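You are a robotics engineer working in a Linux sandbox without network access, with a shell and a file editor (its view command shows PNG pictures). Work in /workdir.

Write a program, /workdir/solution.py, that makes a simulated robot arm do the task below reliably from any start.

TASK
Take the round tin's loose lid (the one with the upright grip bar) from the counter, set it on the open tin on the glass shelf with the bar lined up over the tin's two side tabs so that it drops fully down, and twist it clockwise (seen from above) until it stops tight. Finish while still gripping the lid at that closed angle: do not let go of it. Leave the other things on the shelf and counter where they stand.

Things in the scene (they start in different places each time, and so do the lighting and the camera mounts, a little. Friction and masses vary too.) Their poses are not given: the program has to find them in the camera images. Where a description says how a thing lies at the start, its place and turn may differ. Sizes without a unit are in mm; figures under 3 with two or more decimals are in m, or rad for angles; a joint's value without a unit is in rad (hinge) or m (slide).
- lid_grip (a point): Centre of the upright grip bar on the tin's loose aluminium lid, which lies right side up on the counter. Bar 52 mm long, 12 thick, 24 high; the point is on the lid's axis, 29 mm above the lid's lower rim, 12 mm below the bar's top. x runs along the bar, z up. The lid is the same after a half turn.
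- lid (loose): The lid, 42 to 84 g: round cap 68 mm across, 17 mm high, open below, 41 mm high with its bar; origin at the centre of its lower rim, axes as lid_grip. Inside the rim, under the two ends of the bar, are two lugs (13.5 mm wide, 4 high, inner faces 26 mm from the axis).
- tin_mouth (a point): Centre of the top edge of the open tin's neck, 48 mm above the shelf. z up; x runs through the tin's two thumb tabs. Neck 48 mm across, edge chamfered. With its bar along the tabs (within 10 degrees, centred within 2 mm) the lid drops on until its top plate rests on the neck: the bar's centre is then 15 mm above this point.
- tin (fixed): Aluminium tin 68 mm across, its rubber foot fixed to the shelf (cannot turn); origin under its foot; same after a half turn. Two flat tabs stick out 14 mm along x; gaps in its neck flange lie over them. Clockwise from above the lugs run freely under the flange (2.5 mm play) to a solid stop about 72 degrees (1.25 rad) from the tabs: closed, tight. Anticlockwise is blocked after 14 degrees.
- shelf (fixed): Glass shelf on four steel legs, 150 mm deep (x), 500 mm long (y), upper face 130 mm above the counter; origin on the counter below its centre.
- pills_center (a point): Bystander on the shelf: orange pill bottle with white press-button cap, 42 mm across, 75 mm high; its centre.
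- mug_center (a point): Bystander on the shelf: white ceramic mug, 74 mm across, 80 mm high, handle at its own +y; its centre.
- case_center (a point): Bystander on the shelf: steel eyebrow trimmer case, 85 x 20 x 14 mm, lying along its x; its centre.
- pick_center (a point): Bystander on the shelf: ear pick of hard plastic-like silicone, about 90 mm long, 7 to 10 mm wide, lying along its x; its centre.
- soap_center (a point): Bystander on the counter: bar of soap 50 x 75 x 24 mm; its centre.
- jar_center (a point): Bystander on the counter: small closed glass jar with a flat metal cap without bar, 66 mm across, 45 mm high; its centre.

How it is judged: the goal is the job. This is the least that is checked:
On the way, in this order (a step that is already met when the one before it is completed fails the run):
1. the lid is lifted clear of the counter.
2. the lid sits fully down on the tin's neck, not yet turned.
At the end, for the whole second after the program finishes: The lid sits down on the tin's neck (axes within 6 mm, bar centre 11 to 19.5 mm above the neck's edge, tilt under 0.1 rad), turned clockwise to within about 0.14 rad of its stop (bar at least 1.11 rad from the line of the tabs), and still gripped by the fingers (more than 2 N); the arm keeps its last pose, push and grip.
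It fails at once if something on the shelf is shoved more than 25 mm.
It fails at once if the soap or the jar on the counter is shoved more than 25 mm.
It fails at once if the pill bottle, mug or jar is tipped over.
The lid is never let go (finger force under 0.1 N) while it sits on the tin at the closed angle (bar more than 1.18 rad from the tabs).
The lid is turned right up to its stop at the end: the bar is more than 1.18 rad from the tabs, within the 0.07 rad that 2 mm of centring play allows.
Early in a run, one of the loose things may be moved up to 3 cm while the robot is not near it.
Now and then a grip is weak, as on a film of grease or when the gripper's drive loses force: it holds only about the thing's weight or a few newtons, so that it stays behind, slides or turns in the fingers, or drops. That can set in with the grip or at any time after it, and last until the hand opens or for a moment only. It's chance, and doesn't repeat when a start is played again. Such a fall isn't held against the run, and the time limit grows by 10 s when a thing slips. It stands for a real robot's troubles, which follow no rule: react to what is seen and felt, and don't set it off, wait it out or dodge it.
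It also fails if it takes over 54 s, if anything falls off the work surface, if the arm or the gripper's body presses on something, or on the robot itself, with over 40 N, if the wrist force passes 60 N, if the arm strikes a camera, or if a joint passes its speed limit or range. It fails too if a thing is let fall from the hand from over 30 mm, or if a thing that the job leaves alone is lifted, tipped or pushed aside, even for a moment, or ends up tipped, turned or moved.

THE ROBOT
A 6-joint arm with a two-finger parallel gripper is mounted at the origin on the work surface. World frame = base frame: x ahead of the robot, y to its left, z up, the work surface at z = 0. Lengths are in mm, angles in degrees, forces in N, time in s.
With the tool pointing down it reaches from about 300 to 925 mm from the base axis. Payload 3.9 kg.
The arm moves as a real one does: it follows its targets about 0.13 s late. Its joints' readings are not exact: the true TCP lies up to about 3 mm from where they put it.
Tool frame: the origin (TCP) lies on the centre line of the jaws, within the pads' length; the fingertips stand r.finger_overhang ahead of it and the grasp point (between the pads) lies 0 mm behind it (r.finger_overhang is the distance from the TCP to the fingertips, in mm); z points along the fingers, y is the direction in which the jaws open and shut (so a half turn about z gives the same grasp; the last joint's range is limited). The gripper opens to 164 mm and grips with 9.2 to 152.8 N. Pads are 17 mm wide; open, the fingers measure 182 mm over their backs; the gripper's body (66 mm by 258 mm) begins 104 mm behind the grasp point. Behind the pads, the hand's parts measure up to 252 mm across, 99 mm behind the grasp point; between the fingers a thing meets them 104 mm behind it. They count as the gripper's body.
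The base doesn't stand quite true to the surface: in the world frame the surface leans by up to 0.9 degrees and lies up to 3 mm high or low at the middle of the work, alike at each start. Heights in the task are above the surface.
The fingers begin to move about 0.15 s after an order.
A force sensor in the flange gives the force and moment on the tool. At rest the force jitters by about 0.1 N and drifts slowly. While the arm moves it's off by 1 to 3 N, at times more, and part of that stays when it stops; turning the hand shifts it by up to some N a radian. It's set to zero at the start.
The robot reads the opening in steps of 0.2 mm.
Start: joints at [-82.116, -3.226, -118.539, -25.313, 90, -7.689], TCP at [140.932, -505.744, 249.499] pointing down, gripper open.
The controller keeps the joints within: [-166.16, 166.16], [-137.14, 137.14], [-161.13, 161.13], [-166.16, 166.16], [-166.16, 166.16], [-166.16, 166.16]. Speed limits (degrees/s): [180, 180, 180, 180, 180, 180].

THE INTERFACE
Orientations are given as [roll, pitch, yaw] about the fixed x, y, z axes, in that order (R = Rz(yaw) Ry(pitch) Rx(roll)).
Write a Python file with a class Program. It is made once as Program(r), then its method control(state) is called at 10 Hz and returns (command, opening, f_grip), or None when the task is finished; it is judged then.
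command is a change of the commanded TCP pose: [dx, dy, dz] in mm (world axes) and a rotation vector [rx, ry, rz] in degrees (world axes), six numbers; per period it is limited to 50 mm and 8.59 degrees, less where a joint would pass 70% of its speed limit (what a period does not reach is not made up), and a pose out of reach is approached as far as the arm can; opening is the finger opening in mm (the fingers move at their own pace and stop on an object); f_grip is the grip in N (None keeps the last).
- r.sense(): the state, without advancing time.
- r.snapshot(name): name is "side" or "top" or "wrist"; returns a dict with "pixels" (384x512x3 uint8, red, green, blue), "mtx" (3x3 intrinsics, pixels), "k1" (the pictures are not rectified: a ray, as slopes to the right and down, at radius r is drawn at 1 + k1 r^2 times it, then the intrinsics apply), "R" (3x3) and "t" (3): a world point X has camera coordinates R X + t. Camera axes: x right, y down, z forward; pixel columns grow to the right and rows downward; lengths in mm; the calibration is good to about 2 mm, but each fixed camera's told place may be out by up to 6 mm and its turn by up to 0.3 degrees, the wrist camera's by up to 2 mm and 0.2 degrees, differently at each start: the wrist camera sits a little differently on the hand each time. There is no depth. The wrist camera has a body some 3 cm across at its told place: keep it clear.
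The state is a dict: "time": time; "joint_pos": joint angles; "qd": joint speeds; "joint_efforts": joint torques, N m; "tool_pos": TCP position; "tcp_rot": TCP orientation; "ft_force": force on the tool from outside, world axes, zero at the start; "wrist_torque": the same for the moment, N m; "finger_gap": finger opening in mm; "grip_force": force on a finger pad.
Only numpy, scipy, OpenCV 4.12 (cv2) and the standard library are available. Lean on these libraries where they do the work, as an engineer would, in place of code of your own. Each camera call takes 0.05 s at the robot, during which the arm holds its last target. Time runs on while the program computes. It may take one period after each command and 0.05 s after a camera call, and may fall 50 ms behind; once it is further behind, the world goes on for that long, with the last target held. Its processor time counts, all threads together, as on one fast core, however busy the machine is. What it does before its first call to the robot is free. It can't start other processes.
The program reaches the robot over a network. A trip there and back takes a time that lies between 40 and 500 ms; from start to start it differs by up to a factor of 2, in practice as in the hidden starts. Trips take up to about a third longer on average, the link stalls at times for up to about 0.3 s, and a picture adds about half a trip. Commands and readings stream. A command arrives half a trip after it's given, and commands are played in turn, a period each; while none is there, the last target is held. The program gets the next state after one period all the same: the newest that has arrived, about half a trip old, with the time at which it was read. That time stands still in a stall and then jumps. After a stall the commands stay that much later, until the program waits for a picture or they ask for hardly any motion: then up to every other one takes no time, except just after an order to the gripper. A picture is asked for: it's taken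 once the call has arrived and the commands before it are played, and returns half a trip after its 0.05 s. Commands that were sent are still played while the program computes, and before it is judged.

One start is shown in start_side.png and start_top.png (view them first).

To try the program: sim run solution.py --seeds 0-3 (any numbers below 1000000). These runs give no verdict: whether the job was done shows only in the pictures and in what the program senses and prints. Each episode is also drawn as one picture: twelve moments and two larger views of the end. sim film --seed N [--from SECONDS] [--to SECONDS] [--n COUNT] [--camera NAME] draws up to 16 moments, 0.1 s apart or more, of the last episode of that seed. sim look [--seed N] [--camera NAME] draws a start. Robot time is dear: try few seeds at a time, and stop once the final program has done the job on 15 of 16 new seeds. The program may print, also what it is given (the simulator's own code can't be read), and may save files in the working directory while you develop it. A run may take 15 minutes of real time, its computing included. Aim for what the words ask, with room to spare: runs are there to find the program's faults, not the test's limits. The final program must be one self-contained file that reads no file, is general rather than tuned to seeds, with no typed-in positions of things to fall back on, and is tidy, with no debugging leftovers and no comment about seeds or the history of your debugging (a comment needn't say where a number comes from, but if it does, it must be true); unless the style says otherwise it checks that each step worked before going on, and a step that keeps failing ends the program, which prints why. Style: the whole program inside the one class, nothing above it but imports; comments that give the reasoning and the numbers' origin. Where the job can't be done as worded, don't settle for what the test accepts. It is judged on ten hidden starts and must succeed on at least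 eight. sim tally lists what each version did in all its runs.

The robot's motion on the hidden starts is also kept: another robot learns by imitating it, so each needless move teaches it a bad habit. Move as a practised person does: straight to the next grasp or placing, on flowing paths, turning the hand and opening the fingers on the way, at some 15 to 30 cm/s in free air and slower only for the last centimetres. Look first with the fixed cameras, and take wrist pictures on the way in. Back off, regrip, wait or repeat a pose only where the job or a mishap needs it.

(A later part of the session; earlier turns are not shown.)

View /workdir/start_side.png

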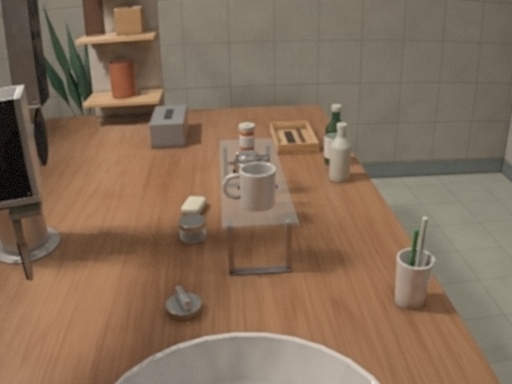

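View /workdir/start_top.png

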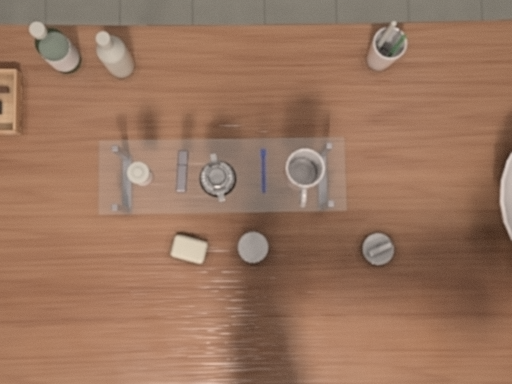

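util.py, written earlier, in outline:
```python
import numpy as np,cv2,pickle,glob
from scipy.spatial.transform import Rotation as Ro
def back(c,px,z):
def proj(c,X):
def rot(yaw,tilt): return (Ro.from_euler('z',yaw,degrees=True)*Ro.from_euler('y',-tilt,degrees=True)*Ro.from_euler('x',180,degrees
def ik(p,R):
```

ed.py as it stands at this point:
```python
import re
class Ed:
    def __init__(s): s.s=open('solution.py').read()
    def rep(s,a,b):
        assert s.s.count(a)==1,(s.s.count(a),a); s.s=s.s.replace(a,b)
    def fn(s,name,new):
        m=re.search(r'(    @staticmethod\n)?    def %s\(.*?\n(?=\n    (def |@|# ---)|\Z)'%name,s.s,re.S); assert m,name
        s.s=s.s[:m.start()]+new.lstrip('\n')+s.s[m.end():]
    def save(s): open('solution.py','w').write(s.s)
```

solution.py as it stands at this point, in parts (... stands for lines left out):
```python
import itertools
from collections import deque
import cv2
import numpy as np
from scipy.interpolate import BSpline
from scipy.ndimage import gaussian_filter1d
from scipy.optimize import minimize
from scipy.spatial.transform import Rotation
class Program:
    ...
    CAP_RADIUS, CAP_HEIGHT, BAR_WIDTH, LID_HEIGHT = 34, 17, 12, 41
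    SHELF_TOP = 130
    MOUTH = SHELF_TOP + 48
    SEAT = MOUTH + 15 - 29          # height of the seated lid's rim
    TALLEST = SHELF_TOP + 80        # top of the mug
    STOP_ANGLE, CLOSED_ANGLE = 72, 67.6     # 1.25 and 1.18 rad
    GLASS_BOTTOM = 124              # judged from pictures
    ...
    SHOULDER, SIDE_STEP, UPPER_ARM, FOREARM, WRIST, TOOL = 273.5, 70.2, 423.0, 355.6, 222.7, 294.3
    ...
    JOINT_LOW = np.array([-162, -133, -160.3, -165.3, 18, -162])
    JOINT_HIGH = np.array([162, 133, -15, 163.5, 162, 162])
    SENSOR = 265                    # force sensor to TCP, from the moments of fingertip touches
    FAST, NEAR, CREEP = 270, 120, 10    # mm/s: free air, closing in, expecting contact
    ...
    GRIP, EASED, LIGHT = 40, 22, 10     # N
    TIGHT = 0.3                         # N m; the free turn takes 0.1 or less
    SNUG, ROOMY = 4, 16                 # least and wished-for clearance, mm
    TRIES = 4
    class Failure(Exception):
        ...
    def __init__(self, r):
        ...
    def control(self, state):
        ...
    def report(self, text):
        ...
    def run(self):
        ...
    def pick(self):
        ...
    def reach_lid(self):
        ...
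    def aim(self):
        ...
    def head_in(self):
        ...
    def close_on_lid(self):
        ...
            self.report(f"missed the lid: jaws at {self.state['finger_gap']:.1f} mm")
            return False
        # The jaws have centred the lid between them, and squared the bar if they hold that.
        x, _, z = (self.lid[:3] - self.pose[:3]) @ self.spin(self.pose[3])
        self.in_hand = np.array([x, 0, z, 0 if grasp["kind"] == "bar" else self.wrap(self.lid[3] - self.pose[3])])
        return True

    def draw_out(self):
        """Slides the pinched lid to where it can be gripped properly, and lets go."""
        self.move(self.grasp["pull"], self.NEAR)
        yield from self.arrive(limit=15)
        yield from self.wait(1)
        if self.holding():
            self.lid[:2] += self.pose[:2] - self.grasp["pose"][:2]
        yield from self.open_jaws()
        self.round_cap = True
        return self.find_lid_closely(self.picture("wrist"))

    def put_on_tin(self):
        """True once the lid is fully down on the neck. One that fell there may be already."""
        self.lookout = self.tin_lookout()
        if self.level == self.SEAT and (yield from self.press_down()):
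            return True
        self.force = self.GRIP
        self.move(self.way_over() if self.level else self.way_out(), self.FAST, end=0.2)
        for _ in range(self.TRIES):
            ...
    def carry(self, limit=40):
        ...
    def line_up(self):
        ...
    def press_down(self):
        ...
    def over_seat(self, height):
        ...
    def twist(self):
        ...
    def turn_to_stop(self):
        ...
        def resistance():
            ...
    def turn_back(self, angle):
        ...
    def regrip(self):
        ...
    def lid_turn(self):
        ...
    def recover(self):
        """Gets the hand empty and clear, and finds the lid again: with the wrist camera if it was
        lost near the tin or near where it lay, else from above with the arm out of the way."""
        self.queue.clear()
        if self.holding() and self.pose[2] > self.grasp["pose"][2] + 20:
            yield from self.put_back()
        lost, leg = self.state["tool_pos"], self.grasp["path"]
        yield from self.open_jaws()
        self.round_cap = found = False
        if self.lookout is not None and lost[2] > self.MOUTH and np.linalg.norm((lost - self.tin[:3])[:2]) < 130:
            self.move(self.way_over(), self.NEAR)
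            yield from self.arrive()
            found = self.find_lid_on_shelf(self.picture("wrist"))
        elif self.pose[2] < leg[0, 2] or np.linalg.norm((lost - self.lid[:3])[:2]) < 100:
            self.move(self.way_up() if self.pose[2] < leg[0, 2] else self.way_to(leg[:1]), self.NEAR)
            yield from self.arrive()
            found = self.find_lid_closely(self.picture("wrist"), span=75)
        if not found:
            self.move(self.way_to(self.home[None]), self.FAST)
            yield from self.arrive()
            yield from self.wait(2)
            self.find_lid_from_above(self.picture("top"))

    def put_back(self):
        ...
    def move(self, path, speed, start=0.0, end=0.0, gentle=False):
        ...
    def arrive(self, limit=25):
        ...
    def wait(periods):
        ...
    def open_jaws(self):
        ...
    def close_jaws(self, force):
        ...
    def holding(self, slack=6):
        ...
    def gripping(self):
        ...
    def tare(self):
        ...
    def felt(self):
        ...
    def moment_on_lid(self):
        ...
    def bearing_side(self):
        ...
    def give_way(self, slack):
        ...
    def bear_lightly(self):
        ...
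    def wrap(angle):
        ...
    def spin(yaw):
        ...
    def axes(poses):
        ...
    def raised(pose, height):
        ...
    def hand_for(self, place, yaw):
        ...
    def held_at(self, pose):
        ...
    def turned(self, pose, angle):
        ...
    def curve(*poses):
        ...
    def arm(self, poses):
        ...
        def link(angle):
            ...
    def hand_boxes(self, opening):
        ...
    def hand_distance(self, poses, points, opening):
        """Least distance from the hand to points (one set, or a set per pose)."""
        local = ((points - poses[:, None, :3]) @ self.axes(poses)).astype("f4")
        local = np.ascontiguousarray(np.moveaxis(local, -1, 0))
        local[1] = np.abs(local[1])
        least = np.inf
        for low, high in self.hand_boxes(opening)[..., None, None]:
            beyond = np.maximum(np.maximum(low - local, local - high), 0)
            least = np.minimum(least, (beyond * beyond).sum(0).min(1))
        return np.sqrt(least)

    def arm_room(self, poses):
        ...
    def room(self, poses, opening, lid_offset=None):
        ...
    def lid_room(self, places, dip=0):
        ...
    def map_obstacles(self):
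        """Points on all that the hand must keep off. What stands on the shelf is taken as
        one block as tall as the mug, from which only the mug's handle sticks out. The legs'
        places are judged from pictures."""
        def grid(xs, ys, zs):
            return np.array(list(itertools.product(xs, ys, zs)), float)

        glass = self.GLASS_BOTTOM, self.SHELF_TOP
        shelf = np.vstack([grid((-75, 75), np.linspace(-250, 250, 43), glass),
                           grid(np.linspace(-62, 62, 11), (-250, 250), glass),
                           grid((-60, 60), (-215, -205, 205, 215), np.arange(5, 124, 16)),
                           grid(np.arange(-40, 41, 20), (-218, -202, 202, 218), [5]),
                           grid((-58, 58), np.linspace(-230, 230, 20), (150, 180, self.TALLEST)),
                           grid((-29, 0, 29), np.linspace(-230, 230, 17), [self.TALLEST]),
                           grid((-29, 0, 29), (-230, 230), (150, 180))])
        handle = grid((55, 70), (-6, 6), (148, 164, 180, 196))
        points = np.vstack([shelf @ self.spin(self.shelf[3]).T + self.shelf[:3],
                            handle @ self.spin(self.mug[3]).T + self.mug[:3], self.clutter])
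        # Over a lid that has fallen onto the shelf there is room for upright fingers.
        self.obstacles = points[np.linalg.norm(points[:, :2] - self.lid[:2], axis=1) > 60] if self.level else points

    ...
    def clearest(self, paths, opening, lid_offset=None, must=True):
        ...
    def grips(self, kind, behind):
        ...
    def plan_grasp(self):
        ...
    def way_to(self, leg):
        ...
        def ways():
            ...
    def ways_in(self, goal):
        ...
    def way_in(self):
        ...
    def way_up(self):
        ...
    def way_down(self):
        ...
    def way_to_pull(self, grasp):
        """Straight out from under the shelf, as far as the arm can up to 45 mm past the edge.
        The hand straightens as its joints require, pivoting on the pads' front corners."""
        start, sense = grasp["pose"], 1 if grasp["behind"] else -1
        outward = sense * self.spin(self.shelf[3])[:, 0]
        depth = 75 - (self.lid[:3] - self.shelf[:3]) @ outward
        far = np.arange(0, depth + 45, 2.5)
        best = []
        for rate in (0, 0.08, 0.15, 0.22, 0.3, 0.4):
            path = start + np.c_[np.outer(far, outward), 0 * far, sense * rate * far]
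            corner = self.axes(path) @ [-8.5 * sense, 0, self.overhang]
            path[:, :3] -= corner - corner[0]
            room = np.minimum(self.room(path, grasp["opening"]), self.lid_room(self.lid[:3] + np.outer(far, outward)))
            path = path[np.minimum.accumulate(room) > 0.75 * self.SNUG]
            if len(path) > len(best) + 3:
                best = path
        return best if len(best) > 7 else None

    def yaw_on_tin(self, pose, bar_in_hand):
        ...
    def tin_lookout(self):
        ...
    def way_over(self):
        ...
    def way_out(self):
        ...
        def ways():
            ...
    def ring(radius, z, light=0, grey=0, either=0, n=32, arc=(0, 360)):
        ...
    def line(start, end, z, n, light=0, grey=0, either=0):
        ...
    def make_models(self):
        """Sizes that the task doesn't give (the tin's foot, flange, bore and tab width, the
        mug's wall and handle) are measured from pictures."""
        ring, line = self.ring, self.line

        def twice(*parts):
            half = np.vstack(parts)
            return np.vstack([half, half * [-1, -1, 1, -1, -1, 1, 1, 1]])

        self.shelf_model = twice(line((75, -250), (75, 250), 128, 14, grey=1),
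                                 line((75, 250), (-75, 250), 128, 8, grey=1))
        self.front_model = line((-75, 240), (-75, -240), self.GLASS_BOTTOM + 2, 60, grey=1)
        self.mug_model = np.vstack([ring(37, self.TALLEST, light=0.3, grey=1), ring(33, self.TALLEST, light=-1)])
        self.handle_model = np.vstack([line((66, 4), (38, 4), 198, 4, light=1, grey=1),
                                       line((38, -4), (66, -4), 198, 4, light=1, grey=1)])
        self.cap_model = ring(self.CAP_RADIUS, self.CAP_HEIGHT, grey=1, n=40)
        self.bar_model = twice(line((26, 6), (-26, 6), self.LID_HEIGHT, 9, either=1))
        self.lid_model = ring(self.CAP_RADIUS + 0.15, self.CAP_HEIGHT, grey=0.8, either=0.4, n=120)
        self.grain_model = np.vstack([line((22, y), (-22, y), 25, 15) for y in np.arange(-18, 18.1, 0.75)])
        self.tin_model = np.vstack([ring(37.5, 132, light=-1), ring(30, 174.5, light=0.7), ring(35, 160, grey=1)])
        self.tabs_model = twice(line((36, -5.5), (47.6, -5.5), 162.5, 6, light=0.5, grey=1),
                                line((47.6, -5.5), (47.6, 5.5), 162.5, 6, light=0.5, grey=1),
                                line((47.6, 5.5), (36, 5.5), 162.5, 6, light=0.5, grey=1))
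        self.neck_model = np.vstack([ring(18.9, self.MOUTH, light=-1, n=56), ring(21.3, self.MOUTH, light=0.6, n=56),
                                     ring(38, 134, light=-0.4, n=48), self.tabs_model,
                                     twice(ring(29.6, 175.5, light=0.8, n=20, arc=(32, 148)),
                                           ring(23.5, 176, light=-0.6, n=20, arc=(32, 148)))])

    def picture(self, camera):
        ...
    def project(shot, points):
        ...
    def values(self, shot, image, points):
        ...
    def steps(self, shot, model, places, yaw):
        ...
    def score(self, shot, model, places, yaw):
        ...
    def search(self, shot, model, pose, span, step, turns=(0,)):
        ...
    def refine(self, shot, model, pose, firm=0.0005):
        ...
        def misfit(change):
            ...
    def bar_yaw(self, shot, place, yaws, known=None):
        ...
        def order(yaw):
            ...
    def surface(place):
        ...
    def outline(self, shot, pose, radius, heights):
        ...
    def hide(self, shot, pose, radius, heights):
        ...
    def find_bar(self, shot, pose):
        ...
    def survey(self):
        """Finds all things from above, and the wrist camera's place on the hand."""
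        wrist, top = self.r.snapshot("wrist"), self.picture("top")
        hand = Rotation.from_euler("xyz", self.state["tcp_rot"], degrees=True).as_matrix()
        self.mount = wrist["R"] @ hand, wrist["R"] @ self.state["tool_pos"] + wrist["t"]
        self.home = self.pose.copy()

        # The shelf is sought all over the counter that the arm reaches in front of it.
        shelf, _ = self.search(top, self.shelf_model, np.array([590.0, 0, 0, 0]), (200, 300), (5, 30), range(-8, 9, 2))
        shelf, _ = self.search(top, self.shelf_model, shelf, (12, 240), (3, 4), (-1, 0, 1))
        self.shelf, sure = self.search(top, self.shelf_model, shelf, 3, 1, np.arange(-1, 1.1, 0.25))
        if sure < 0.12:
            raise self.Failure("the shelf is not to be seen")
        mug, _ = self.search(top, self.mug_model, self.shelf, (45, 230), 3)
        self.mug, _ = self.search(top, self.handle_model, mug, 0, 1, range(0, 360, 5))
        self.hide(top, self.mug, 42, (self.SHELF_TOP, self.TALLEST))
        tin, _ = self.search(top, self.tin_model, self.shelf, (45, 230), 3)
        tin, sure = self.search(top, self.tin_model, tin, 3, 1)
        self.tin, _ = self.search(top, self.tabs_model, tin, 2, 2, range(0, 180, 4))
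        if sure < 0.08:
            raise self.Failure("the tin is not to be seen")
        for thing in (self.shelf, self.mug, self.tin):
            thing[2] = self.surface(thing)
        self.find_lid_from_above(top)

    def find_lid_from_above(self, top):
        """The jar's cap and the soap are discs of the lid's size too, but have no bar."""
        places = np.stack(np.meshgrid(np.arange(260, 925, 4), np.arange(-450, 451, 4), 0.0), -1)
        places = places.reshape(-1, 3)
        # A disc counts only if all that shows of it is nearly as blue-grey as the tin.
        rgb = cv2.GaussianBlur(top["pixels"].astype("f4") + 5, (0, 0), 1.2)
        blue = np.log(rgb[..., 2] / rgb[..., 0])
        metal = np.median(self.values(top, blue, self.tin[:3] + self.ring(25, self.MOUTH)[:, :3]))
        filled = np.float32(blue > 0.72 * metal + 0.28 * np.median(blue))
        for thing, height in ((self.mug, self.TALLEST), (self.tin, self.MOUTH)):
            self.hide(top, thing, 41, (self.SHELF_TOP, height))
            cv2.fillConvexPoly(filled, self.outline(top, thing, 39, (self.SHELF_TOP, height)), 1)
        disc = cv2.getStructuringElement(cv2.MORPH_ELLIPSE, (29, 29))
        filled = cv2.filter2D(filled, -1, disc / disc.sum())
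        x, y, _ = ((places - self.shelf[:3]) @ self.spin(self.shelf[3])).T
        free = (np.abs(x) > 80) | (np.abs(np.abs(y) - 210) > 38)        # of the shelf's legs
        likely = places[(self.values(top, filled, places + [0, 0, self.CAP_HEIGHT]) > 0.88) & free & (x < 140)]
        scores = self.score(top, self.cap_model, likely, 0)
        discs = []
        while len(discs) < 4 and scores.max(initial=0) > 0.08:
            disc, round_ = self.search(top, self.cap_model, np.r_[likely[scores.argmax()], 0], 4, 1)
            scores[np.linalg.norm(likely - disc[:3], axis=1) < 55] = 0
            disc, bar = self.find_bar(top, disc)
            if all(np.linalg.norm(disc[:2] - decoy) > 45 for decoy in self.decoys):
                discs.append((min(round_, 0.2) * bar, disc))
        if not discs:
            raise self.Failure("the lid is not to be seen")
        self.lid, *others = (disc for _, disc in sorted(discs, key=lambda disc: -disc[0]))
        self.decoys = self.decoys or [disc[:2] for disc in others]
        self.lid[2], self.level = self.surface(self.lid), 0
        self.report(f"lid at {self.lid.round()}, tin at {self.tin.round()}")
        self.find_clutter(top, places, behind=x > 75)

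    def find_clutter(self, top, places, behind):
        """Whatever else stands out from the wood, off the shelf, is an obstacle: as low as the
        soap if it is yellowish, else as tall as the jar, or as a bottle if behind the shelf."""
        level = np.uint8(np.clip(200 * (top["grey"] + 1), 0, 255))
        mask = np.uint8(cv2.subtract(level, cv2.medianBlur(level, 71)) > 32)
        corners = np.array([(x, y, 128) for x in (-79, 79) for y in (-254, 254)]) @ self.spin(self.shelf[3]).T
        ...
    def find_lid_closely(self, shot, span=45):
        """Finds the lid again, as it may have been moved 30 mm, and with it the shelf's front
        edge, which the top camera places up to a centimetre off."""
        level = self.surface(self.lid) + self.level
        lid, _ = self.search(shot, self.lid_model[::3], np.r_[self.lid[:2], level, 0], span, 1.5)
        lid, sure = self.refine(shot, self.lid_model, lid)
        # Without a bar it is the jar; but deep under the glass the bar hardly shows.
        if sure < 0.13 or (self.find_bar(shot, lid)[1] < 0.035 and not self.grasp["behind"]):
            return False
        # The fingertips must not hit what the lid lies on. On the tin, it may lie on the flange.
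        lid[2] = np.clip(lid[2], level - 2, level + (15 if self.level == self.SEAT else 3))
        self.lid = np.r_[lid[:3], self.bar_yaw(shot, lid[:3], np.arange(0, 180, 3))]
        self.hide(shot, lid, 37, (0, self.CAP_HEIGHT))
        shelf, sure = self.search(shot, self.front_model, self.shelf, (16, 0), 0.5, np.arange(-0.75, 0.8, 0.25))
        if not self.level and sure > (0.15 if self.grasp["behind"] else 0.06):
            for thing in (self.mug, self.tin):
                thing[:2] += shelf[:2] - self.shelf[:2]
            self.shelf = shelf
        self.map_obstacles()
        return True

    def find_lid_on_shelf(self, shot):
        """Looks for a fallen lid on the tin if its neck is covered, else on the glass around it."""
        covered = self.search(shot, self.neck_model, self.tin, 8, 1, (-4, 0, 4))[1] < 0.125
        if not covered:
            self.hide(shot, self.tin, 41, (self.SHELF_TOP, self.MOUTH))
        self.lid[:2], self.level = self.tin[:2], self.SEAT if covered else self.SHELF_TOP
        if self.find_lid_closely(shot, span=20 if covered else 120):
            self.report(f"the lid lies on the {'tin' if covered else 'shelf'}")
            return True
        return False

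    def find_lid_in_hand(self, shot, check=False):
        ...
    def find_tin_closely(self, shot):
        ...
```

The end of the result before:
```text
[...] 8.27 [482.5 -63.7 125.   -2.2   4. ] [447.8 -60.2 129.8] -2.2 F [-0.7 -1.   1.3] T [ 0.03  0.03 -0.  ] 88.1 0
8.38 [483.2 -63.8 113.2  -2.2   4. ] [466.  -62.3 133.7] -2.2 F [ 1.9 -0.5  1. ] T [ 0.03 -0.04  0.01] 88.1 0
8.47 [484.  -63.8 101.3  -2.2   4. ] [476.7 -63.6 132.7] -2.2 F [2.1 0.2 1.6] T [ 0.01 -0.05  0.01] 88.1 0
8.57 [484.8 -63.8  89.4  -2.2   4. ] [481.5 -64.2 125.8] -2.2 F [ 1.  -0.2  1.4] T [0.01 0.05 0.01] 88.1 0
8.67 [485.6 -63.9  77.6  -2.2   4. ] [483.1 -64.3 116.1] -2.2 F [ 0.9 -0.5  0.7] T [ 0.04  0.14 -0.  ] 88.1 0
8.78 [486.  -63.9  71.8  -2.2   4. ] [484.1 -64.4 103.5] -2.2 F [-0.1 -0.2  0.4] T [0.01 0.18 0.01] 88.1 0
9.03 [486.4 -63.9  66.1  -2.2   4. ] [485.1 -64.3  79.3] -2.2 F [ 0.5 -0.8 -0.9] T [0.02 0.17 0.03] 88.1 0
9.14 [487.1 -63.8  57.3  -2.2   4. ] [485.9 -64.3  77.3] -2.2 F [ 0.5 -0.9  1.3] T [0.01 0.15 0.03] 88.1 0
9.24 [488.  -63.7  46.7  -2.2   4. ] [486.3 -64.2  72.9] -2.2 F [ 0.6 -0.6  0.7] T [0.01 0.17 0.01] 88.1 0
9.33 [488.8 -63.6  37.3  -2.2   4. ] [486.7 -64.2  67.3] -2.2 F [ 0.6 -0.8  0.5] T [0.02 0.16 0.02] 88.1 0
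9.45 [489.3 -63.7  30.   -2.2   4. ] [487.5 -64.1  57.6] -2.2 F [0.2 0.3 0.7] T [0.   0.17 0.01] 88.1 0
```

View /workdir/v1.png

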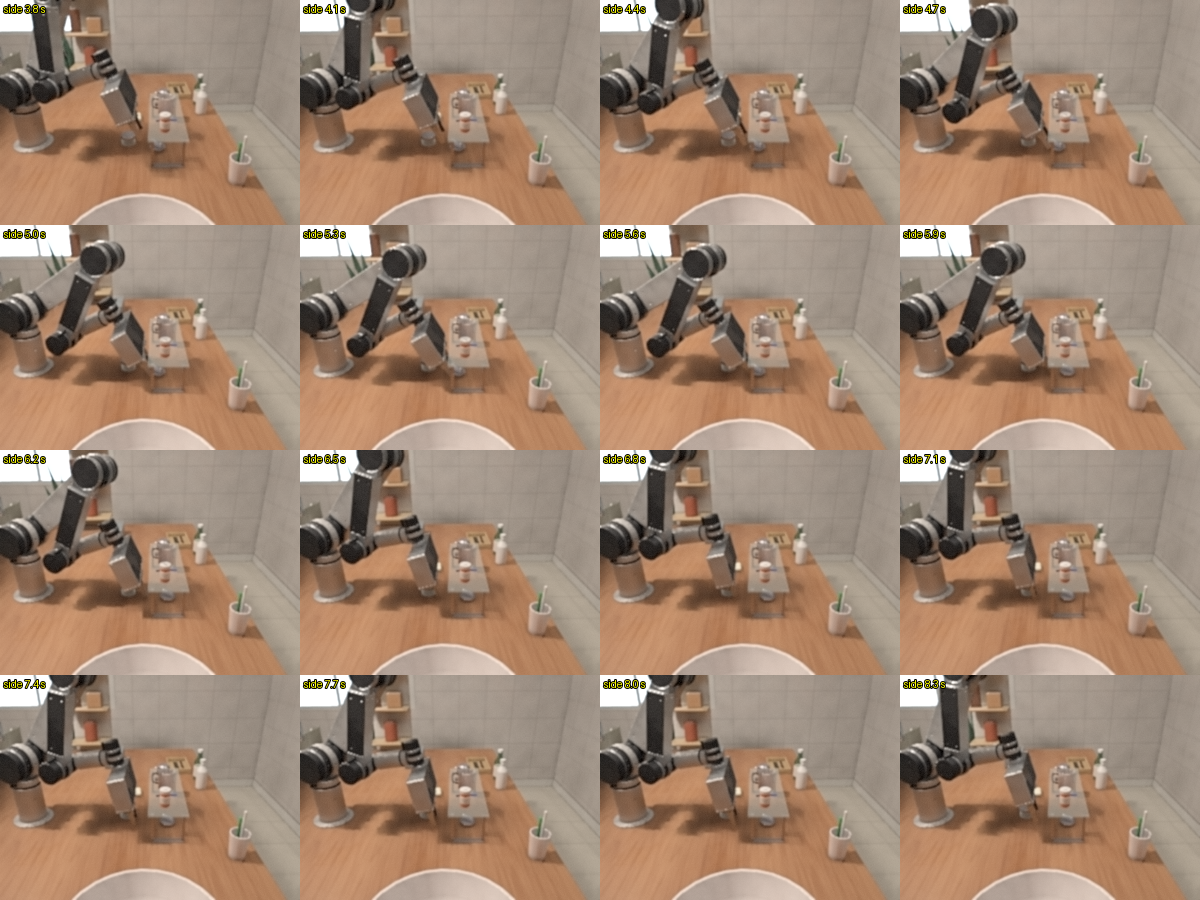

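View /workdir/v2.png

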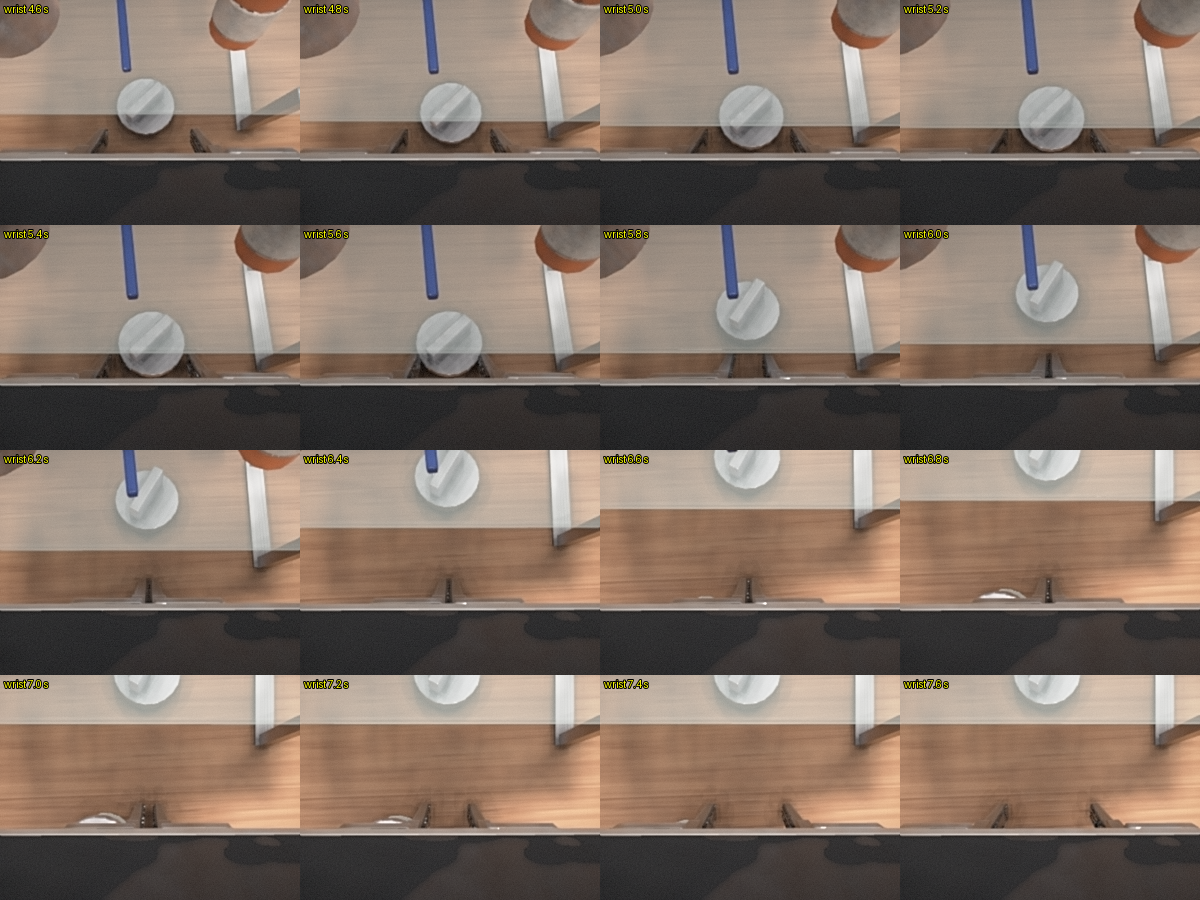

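```bash
cd /workdir && sim tally | tail -2; cat > cl.py <<'E'
from util import *
import sys,off
log,shots,fits=pickle.load(open(f'd/s_{sys.argv[1]}.pkl','rb'))
pickle.dump({k:shots[0][k] for k in ('pixels','R','t','mtx','k1')},open(f'looks/c_{sys.argv[1]}.pkl','wb'))
p=off.go(int(sys.argv[1]))
np.set_printoptions(suppress=True,linewidth=200,precision=0)
c=p.clutter[(p.clutter[:,2]==49)|(p.clutter[:,2]==28)]; print(c[:,:2].T); print(p.decoys)
im=cv2.resize(shots[0]['pixels'],None,fx=4,fy=4,interpolation=cv2.INTER_CUBIC)
for u in proj(shots[0],c*[1,1,0]+[0,0,35])*4+1.5: cv2.circle(im,tuple(u.round().astype(int)),2,(255,0,0),-1)
cv2.imwrite('v.png',im[500:1200,400:1600,::-1])
for st,q,o in log:
    if 5.5<st['time']<8.3: print(q, p.hand_distance(q[None],p.clutter,84),p.hand_distance(q[None],p.clutter,59))
E
python3 cl.py 200
```

View /workdir/v.png

```text
version 19, solution.py as it stands: 4 runs, on seeds 200-203; peak wrist force 21 N, highest fall 0 mm, largest shift of a thing to be left alone 25 mm
version 20, dev.py: 1 runs, on seeds 200; peak wrist force 19 N, highest fall 0 mm, largest shift of a thing to be left alone 48 mm
200 lid [ 563. -104.    3.  132.] depth 40 y -126 ncl 13 18 25 EDGE [-2. 30.] back 29 room 13 pull 75.0 cap [-2. 14.] room 13 look [537. 180. 244.  20.  14.] n 24 19 len 1.15 [0.31 0.07 0.   0.07 0.04 0.03]
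[[444. 452. 460. 480. 436. 436. 436. 484. 484. 484. 484. 440. 472. 416. 444. 412. 452. 456. 460. 404. 464. 400. 400. 464. 460. 456. 452. 444. 420. 428. 436.]
 [182. 182. 182. 186. 194. 202. 210. 214. 222. 230. 238. 254. 258. -54. -54. -50. -50. -46. -42. -38. -34. -14. -10. -10.  -6.  -2.   2.   6.  10.  10.  10.]]
[array([432., -24.])]
[533. -68.  22.  -2.  28.] [37.] [36.]
[525. -67.  23.  -2.  26.] [32.] [31.]
[515. -67.  23.  -2.  24.] [25.] [24.]
[503. -67.  24.  -2.  22.] [16.] [15.]
[492. -66.  24.  -2.  19.] [8.] [7.]
[481. -66.  25.  -2.  17.] [4.] [2.]
[473. -65.  25.  -2.  15.] [3.] [0.]
[468. -65.  25.  -2.  14.] [3.] [0.]
[466. -65.  25.  -2.  13.] [3.] [0.]
[466. -65.  25.  -2.  13.] [3.] [0.]
[466. -65.  25.  -2.  13.] [3.] [0.]
[466. -65.  25.  -2.  13.] [3.] [0.]
[466. -65.  25.  -2.  13.] [3.] [0.]
[466. -65.  25.  -2.  13.] [3.] [0.]
[460. -64.  30.  -2.  12.] [2.] [0.]
[450. -63.  38.  -2.  11.] [5.] [5.]
[437. -61.  50.  -2.  10.] [10.] [16.]
[424. -59.  65.  -2.   8.] [17.] [17.]
[414. -57.  79.  -2.   7.] [20.] [20.]
[408. -56.  94.  -2.   5.] [33.] [33.]
[411. -56. 111.  -2.   4.] [51.] [51.]
[431. -58. 126.  -2.   3.] [68.] [69.]
[454. -61. 132.  -2.   3.] [72.] [73.]
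[471. -63. 134.  -2.   4.] [74.] [74.]
[482. -64. 135.  -2.   4.] [75.] [75.]
[482. -64. 125.  -2.   4.] [66.] [65.]
```

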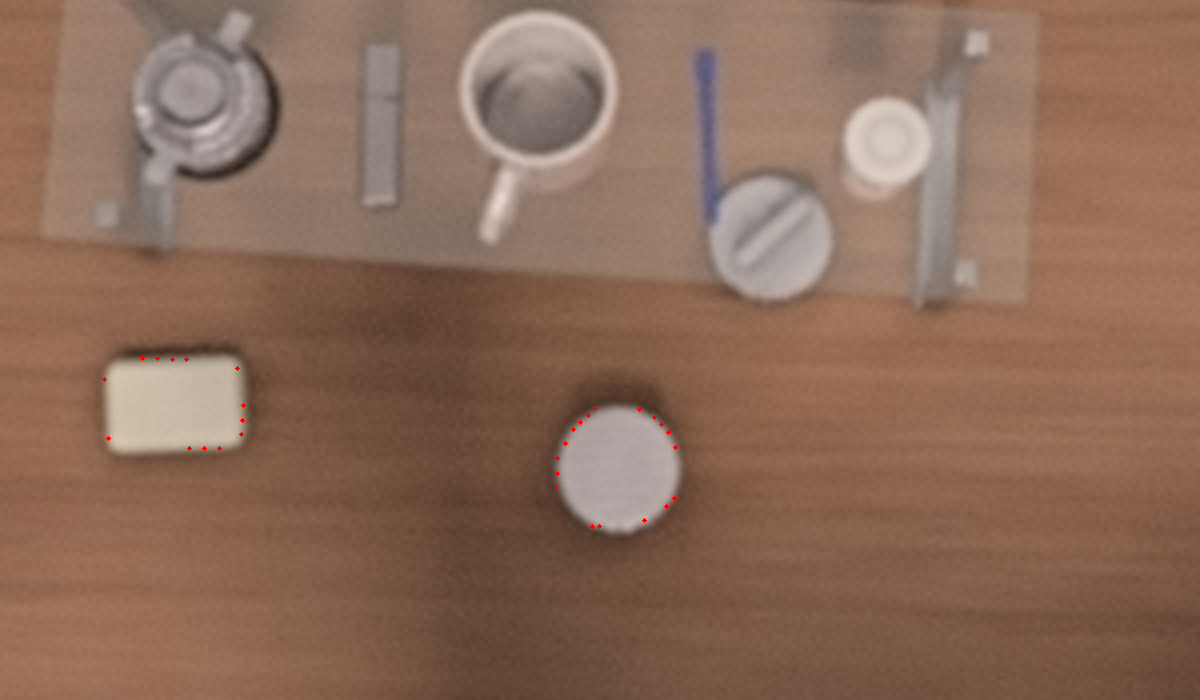

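```bash
cd /workdir && cat > yo.py <<'E'
from util import *
import io,contextlib
from solution import Program
np.set_printoptions(suppress=True,linewidth=200,precision=1)
class R:
    finger_overhang=11.
    def snapshot(s,c): return s.top if c=='top' else s.sh
for s in [0,1,2,5,55,60,100,101,102,103,104,105,106,107,200]:
    log,shots,fits=pickle.load(open(f'd/s_{s}.pkl','rb'))
    r=R(); p=Program(r); r.top=shots[0]; r.sh=pickle.load(open(sorted(glob.glob('d/p_*'))[0],'rb'))['wrist']; p.state=log[0][0]; p.pose=log[0][1]
    with contextlib.redirect_stdout(io.StringIO()): p.survey()
    T=[f[5][0] for f in fits if len(f[3])>150]
    if not T: continue
    out=f'{s} truth {(T[0]-p.tin)[:2]} '
    ends=np.vstack([p.line((75,250),(-75,250),126,30,grey=1),p.line((-75,-250),(75,-250),126,30,grey=1)])
    for j,Rm,t,m,p0,(q,sc) in [f for f in fits if len(f[3])==120 and f[5][0][2]>-10][:2]:
        r.sh=shots[j]; p.state=dict(p.state,finger_gap=84); sh=p.picture('wrist'); p.hide(sh,q,37,(0,17))
        a,s1=p.search(sh,p.front_model,p.shelf,(16,0),.5,np.arange(-.75,.8,.25))
        b,s2=p.search(sh,ends,a,(0,16),.5)
        c,s3=p.search(sh,p.neck_model[::2],p.tin,14,1)
        out+=f'| x {(a-p.shelf)[0]:.1f} {s1:.2f} y {(b-p.shelf)[1]:.1f} {s2:.2f} tin {(c-p.tin)[:2]} {s3:.2f}'
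    print(out)
E
OMP_NUM_THREADS=1 python3 yo.py
```

```text
0 truth [-2.5  1.1] | x -2.5 0.22 y -9.0 0.00 tin [-2.  0.] 0.11| x -2.5 0.18 y -15.5 0.00 tin [-2. -1.] 0.05
1 truth [ 4.1 -3.9] | x 7.5 0.02 y -4.0 0.03 tin [-14. -14.] 0.00| x 4.5 0.01 y -4.0 0.02 tin [-14. -14.] 0.00
2 truth [-2.1 -0.5] | x -2.0 0.25 y -1.0 0.06 tin [-13.   7.] 0.02| x -2.0 0.27 y -2.0 0.08 tin [-12.   7.] 0.02
5 truth [1.9 4.5] | x -16.0 0.00 y -16.0 0.00 tin [-14. -14.] 0.00
55 truth [ 8.2 -1.5] | x 6.0 0.17 y -16.0 0.00 tin [8. 0.] 0.10| x 5.5 0.14 y -16.0 0.00 tin [8. 0.] 0.09
60 truth [-3.3  2.8] | x -0.5 0.14 y -0.5 0.03 tin [0. 1.] 0.04| x -1.5 0.12 y -16.0 0.00 tin [-1.  1.] 0.09
100 truth [1.9 6.6] | x 0.0 0.14 y 10.5 0.01 tin [-14. -14.] 0.00
101 truth [1.6 1.4] | x 0.5 0.19 y -13.0 0.00 tin [-14. -14.] 0.00| x 0.0 0.16 y -16.0 0.00 tin [-14. -14.] 0.00
102 truth [-4.8 -1.2] | x -16.0 0.00 y -16.0 0.00 tin [-14. -14.] 0.00
104 truth [7.1 3.3] | x -15.5 0.01 y -16.0 0.00 tin [-14. -14.] 0.00
105 truth [-5.7 -5.5] | x -7.5 0.04 y -4.5 0.10 tin [-8. -5.] 0.01| x -2.5 0.01 y -6.0 0.07 tin [-14. -14.] 0.00
106 truth [6.7 9.2] | x 3.5 0.12 y 2.0 0.11 tin [-14. -14.] 0.00| x 2.5 0.12 y 1.0 0.11 tin [-14. -14.] 0.00
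107 truth [4.1 7.6] | x -13.5 0.01 y -16.0 0.00 tin [-14. -14.] 0.00| x 0.0 0.13 y 9.5 0.21 tin [6. 8.] 0.02
200 truth [ 3.5 10.3] | x 5.0 0.17 y 7.0 0.09 tin [-14. -14.] 0.00| x 4.5 0.18 y 6.0 0.09 tin [-14. -14.] 0.00
```

```bash
cd /workdir && cat > e5.py <<'E'
from ed import Ed
e=Ed()
e.rep('''        self.find_lid_from_above(top)

    def find_lid_from_above''','''        self.find_lid_from_above(top)
        self.find_clutter(top)
        self.map_obstacles()

    @staticmethod
    def counter_grid():
        return np.stack(np.meshgrid(np.arange(260, 925, 4), np.arange(-450, 451, 4), 0.0), -1).squeeze()

    def find_lid_from_above''')
e.rep('''        places = np.stack(np.meshgrid(np.arange(260, 925, 4), np.arange(-450, 451, 4), 0.0), -1)
        places = places.reshape(-1, 3)
''','''        places = self.counter_grid().reshape(-1, 3)
''')
e.rep("        self.find_clutter(top, places, behind=x > 75)\n","")
e.rep('''            self.find_lid_from_above(self.picture("top"))
''','''            self.find_lid_from_above(self.picture("top"))
            self.map_obstacles()
''')
e.fn('find_clutter','''
    def find_clutter(self, top):
        """Whatever else stands out from the wood, off the shelf, is an obstacle: as low as the
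        soap if it is yellowish, else as tall as the jar, or as a bottle if behind the shelf."""
        level = np.uint8(np.clip(200 * (top["grey"] + 1), 0, 255))
        mask = np.uint8(cv2.subtract(level, cv2.medianBlur(level, 71)) > 32)
        corners = np.array([(x, y, 128) for x in (-79, 79) for y in (-254, 254)]) @ self.spin(self.shelf[3]).T
        cv2.fillConvexPoly(mask, cv2.convexHull(self.project(top, corners + self.shelf[:3]).round().astype("i4")), 0)
        cv2.fillConvexPoly(mask, self.outline(top, self.lid, 38, (0, self.CAP_HEIGHT)), 0)
        count, labels = cv2.connectedComponents(cv2.morphologyEx(mask, cv2.MORPH_OPEN, np.ones((7, 7), "u1")))
        yellow = np.log((top["pixels"][..., 1] + 5.0) / (top["pixels"][..., 2] + 5.0))
        neutral = np.median(self.values(top, yellow, self.tin[:3] + self.ring(25, self.MOUTH)[:, :3]))
        grid = self.counter_grid()
        owners = self.values(top, labels, grid.reshape(-1, 3) + [0, 0, 35]).reshape(grid.shape[:2])
        points = [np.empty((0, 3))]
        for label in set(range(1, count)) & set(owners.flat):
            # Grown by 4 mm for the camera's error, and dotted too closely for a finger to pass.
            area = cv2.dilate(np.uint8(owners == label), cv2.getStructuringElement(cv2.MORPH_CROSS, (3, 3)))
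            columns, rows = np.vstack(cv2.findContours(area, cv2.RETR_EXTERNAL, cv2.CHAIN_APPROX_NONE)[0])[:, 0].T
            rim, inside = grid[rows, columns], grid[::4, ::4][area[::4, ::4] > 0]
            if ((rim - self.shelf[:3]) @ self.spin(self.shelf[3]))[:, 0].mean() > 0:
                points += [rim[::6] + [0, 0, z] for z in range(40, 201, 40)]
            elif np.percentile(yellow[labels == label], 20) > neutral + 0.08:
                points += [rim[::2] + [0, 0, 29], inside + [0, 0, 29]]
            else:
                points += [rim[::2] + [0, 0, 26], rim[1::2] + [0, 0, 50], inside + [0, 0, 50]]
        self.clutter = np.vstack(points)
''')
i=e.s.index("        shelf, sure = self.search(shot, self.front_model"); j=e.s.index("    def find_lid_on_shelf")
e.s=e.s[:i]+'''        if not self.level:
            self.find_shelf_closely(shot)
        self.map_obstacles()
        return True

    def find_shelf_closely(self, shot):
        """The top camera places all things up to a centimetre off, and alike. The shelf's front
        edge and its ends, as far as they show in a wrist picture, tell by how much."""
        shelf, sure = self.search(shot, self.front_model, self.shelf, (16, 0), 0.5, np.arange(-0.75, 0.8, 0.25))
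        if sure < (0.15 if self.grasp["behind"] else 0.06):
            shelf = self.shelf
        along, sure = self.search(shot, self.ends_model, shelf, (0, 14), 0.5)
        if sure > 0.06:
            shelf = along
        for places in (self.mug, self.tin, self.clutter):
            places[..., :2] += shelf[:2] - self.shelf[:2]
        self.shelf = shelf

'''+e.s[j:]
e.rep('''        """Finds the lid again, as it may have been moved 30 mm, and with it the shelf's front
        edge, which the top camera places up to a centimetre off."""''','''        """Finds the lid again in a wrist picture, as it may have been moved 30 mm."""''')
e.rep('''        self.mug_model =''','''        self.ends_model = twice(line((75, 250), (-75, 250), self.GLASS_BOTTOM + 2, 30, grey=1))
        self.mug_model =''')
e.rep('''        points = np.vstack([shelf @ self.spin(self.shelf[3]).T + self.shelf[:3],
                            handle @ self.spin(self.mug[3]).T + self.mug[:3], self.clutter])
''','''        # Nothing else can be where the lid is.
        clutter = self.clutter[np.linalg.norm(self.clutter[:, :2] - self.lid[:2], axis=1) > self.CAP_RADIUS + 4]
        points = np.vstack([shelf @ self.spin(self.shelf[3]).T + self.shelf[:3],
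                            handle @ self.spin(self.mug[3]).T + self.mug[:3], clutter])
''')
e.rep('''            room = np.minimum(self.room(path, grasp["opening"]), self.lid_room(self.lid[:3] + np.outer(far, outward)))
            path = path[np.minimum.accumulate(room) > 0.75 * self.SNUG]
''','''            # The fingers open at the end, and shut if the lid slips away.
            counter = np.min([self.hand_distance(path, self.clutter, gap) for gap in (0, 42, grasp["opening"])], axis=0)
            room = np.min([self.room(path, grasp["opening"]), counter - 3,
                           self.lid_room(self.lid[:3] + np.outer(far, outward))], axis=0)
            path = path[np.minimum.accumulate(room) > 0.75 * self.SNUG]
''')
e.rep("least = np.minimum(least, (beyond * beyond).sum(0).min(1))","least = np.minimum(least, (beyond * beyond).sum(0).min(1, initial=1e6))")
e.fn('draw_out','''
    def draw_out(self):
        """Slides the pinched lid to where it can be gripped properly, and lets go."""
        self.move(self.grasp["pull"], self.NEAR)
        if (yield from self.carry(limit=15)):
            self.lid[:2] += self.pose[:2] - self.grasp["pose"][:2]
        else:
            self.report("the lid slipped out of the pinch")
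            self.queue.clear()
        yield
        self.round_cap = self.holding()
        yield from self.open_jaws()
        return self.find_lid_closely(self.picture("wrist"), span=45 if self.round_cap else 75)
''')
e.save()
E
python3 e5.py; awk 'length>120{print FILENAME": "FNR": "length}' solution.py
sed -i 's/==28/==29/; s/==49/==50/' off.py; sed -i 's/p.round_cap=True; p.lid\[:2\]+=p.pose\[:2\]-g\[.pose.\]\[:2\]/&; p.map_obstacles()/' off.py; cp o.txt o_old.txt; OMP_NUM_THREADS=1 OPENBLAS_NUM_THREADS=1 python3 off.py $(seq 0 99) 200 > o.txt; grep -E "FAIL|EDGE" o.txt; grep -c " bar " o.txt o_old.txt
```

```text
2 lid [ 533. -212.    4.  140.] depth 64 y -54 ncl 0 92 26 (via) EDGE [  0. -62.] back 10 room 22 pull 132.5 cap [  1. -14.] room 26 look [ 470. -289.  246.  -42.  -14.] n 19 19 len 1.41 [0.22 0.22 0.   0.24 0.06 0.16]
4 lid [508. -17.   4. 176.] depth 61 y -126 ncl 42 43 28 (via) EDGE [  4. -62.] back 10 room 17 pull 135.0 cap [ 2. -8.] room 17 look [471. -21. 245. -51.  -8.] n 26 20 len 1.59 [0.26 0.15 0.   0.16 0.06 0.11]
55 lid [496. -75.   4. 128.] depth 26 y -24 ncl 47 43 31 (via) EDGE [ -3. -66.] back 10 room 18 pull 170.0 cap [-3. -8.] room 26 look [489. -14. 244. -54.  -8.] n 23 21 len 1.57 [0.26 0.32 0.   0.34 0.05 0.12]
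58 lid [552. -16.   3. 108.] depth 51 y -79 ncl 0 86 28 (via) EDGE [  4. -64.] back 10 room 17 pull 145.0 cap [ 2. -8.] room 17 look [519.  51. 244.   7.  -8.] n 26 21 len 1.57 [0.27 0.17 0.   0.19 0.06 0.12]
60 lid [ 527. -236.    4.   12.] depth 45 y -66 ncl 0 89 27 EDGE [ 4. 38.] back 25 room 18 pull 92.5 cap [4. 8.] room 21 look [ 517. -387.  245.   84.    8.] n 19 17 len 1.21 [0.26 0.1  0.   0.12 0.05 0.04]
62 lid [478.  12.   4. 140.] depth 26 y 4 ncl 0 94 29 (via) EDGE [ -2. -66.] back 10 room 18 pull 170.0 cap [-2. -8.] room 26 look [ 481. -116.  245.  -77.   -8.] n 27 21 len 1.54 [0.24 0.16 0.   0.18 0.05 0.12]
66 lid [520. -80.   4. 136.] depth 37 y -128 ncl 0 93 29 (via) EDGE [ 14. -66.] back 16 room 13 pull 160.0 cap [ 12. -14.] room 16 look [490.  24. 245.  46. -14.] n 23 19 len 1.40 [0.17 0.28 0.   0.28 0.04 0.12]
71 lid [470.  70.   4. 104.] depth 10 y -25 ncl 0 88 23 EDGE [ 1. 20.] back 15 room 10 pull 55.0 cap [1. 4.] room 15 look [477. -97. 244.  26.   4.] n 30 16 len 1.20 [0.23 0.07 0.   0.06 0.03 0.02]
77 lid [ 483. -123.    4.   76.] depth 35 y -116 ncl 45 44 28 (via) EDGE [  8. -66.] back 16 room 14 pull 160.0 cap [  8. -20.] room 25 look [452. -34. 246.  35. -20.] n 21 19 len 1.40 [0.18 0.17 0.   0.17 0.04 0.12]
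81 lid [558.   8.   3. 152.] depth 79 y 104 ncl 49 41 30 (via) EDGE [  0. -54.] back 10 room 17 pull 117.5 cap [ 0. -8.] room 26 look [ 487. -241.  245.  -44.   -8.] n 27 24 len 1.44 [0.2  0.12 0.   0.12 0.04 0.08]
98 lid [530. 112.   3. 176.] depth 69 y 60 ncl 0 97 27 (via) EDGE [ -1. -58.] back 10 room 19 pull 127.5 cap [-1. -8.] room 26 look [479. -71. 245. -78.  -8.] n 31 22 len 1.49 [0.21 0.12 0.   0.13 0.05 0.08]
200 lid [ 563. -104.    3.  132.] depth 40 y -126 ncl 50 44 29 EDGE [-2. 30.] back 29 room 13 pull 67.5 cap [-2. 14.] room 15 look [537. 180. 244.  20.  14.] n 24 21 len 1.29 [0.18 0.07 0.   0.08 0.04 0.14]
o.txt:60
o_old.txt:60
```

```bash
cd /workdir && sim run solution.py --seeds 200,204-206 | grep -v printed; sim tally | tail -1
```

```text
seed 200: ran (10.0 s, 0.28 s of it while the program computed)
  peaks (forces smoothed over 0.04 s; joint_speed as a share of its limit): {'wrist_N': 5.37, 'joint_speed': 0.48}
      0.0 s  lid at [ 563. -104.    3.  132.], tin at [606. 192.   2. 154.]
      5.0 s  edge grip at [541. -68.  22.  -2.  30.], 11 mm clear
      7.9 s  cap grip at [515. -65.  21.  -2.  20.], 18 mm clear
      8.4 s  giving up: there is no clear way for the arm
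seed 204: ran (15.83 s, 0.23 s of it while the program computed)
  peaks (forces smoothed over 0.04 s; joint_speed as a share of its limit): {'wrist_N': 20.25, 'joint_speed': 0.38}
      0.0 s  lid at [520.  26.   3. 176.], tin at [642. 212.   1. 134.]
      5.4 s  bar grip at [534.  11.  37.  -7.  14.], 16 mm clear
     11.3 s  lid down, +1.3 mm from the seat as seen, slid 0.0 mm
     14.3 s  lid turned 74.1 degrees; stop felt: True; slipped: False
seed 205: ran (16.92 s, 0.12 s of it while the program computed)
  peaks (forces smoothed over 0.04 s; joint_speed as a share of its limit): {'wrist_N': 30.79, 'joint_speed': 0.36}
      0.0 s  lid at [322. 277.   5. 168.], tin at [544.  -2.   3. 106.]
      6.0 s  bar grip at [317. 297.  37. -10.   0.], 82 mm clear
     12.1 s  lid down, -0.1 mm from the seat as seen, slid 0.0 mm
     15.3 s  lid turned 75.7 degrees; stop felt: True; slipped: False
seed 206: ran (16.02 s, 0.2 s of it while the program computed)
  peaks (forces smoothed over 0.04 s; joint_speed as a share of its limit): {'wrist_N': 21.95, 'joint_speed': 0.47}
      0.0 s  lid at [450. 160.   4.   8.], tin at [669.  45.   1.  63.]
      5.6 s  bar grip at [476. 167.  36.   8.   0.], 36 mm clear
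     11.5 s  lid down, +1.2 mm from the seat as seen, slid 0.0 mm
     14.5 s  lid turned 74.1 degrees; stop felt: True; slipped: False
seed 200 drawn, picture: /workdir/pics/film_44_200.png
seed 204 drawn, picture: /workdir/pics/film_44_204.png
seed 205 drawn, picture: /workdir/pics/film_44_205.png
seed 206 drawn, picture: /workdir/pics/film_44_206.png
4 run
version 21, solution.py as it stands: 4 runs, on seeds 200,204-206; peak wrist force 31 N, highest fall 0 mm, largest shift of a thing to be left alone 0 mm
```

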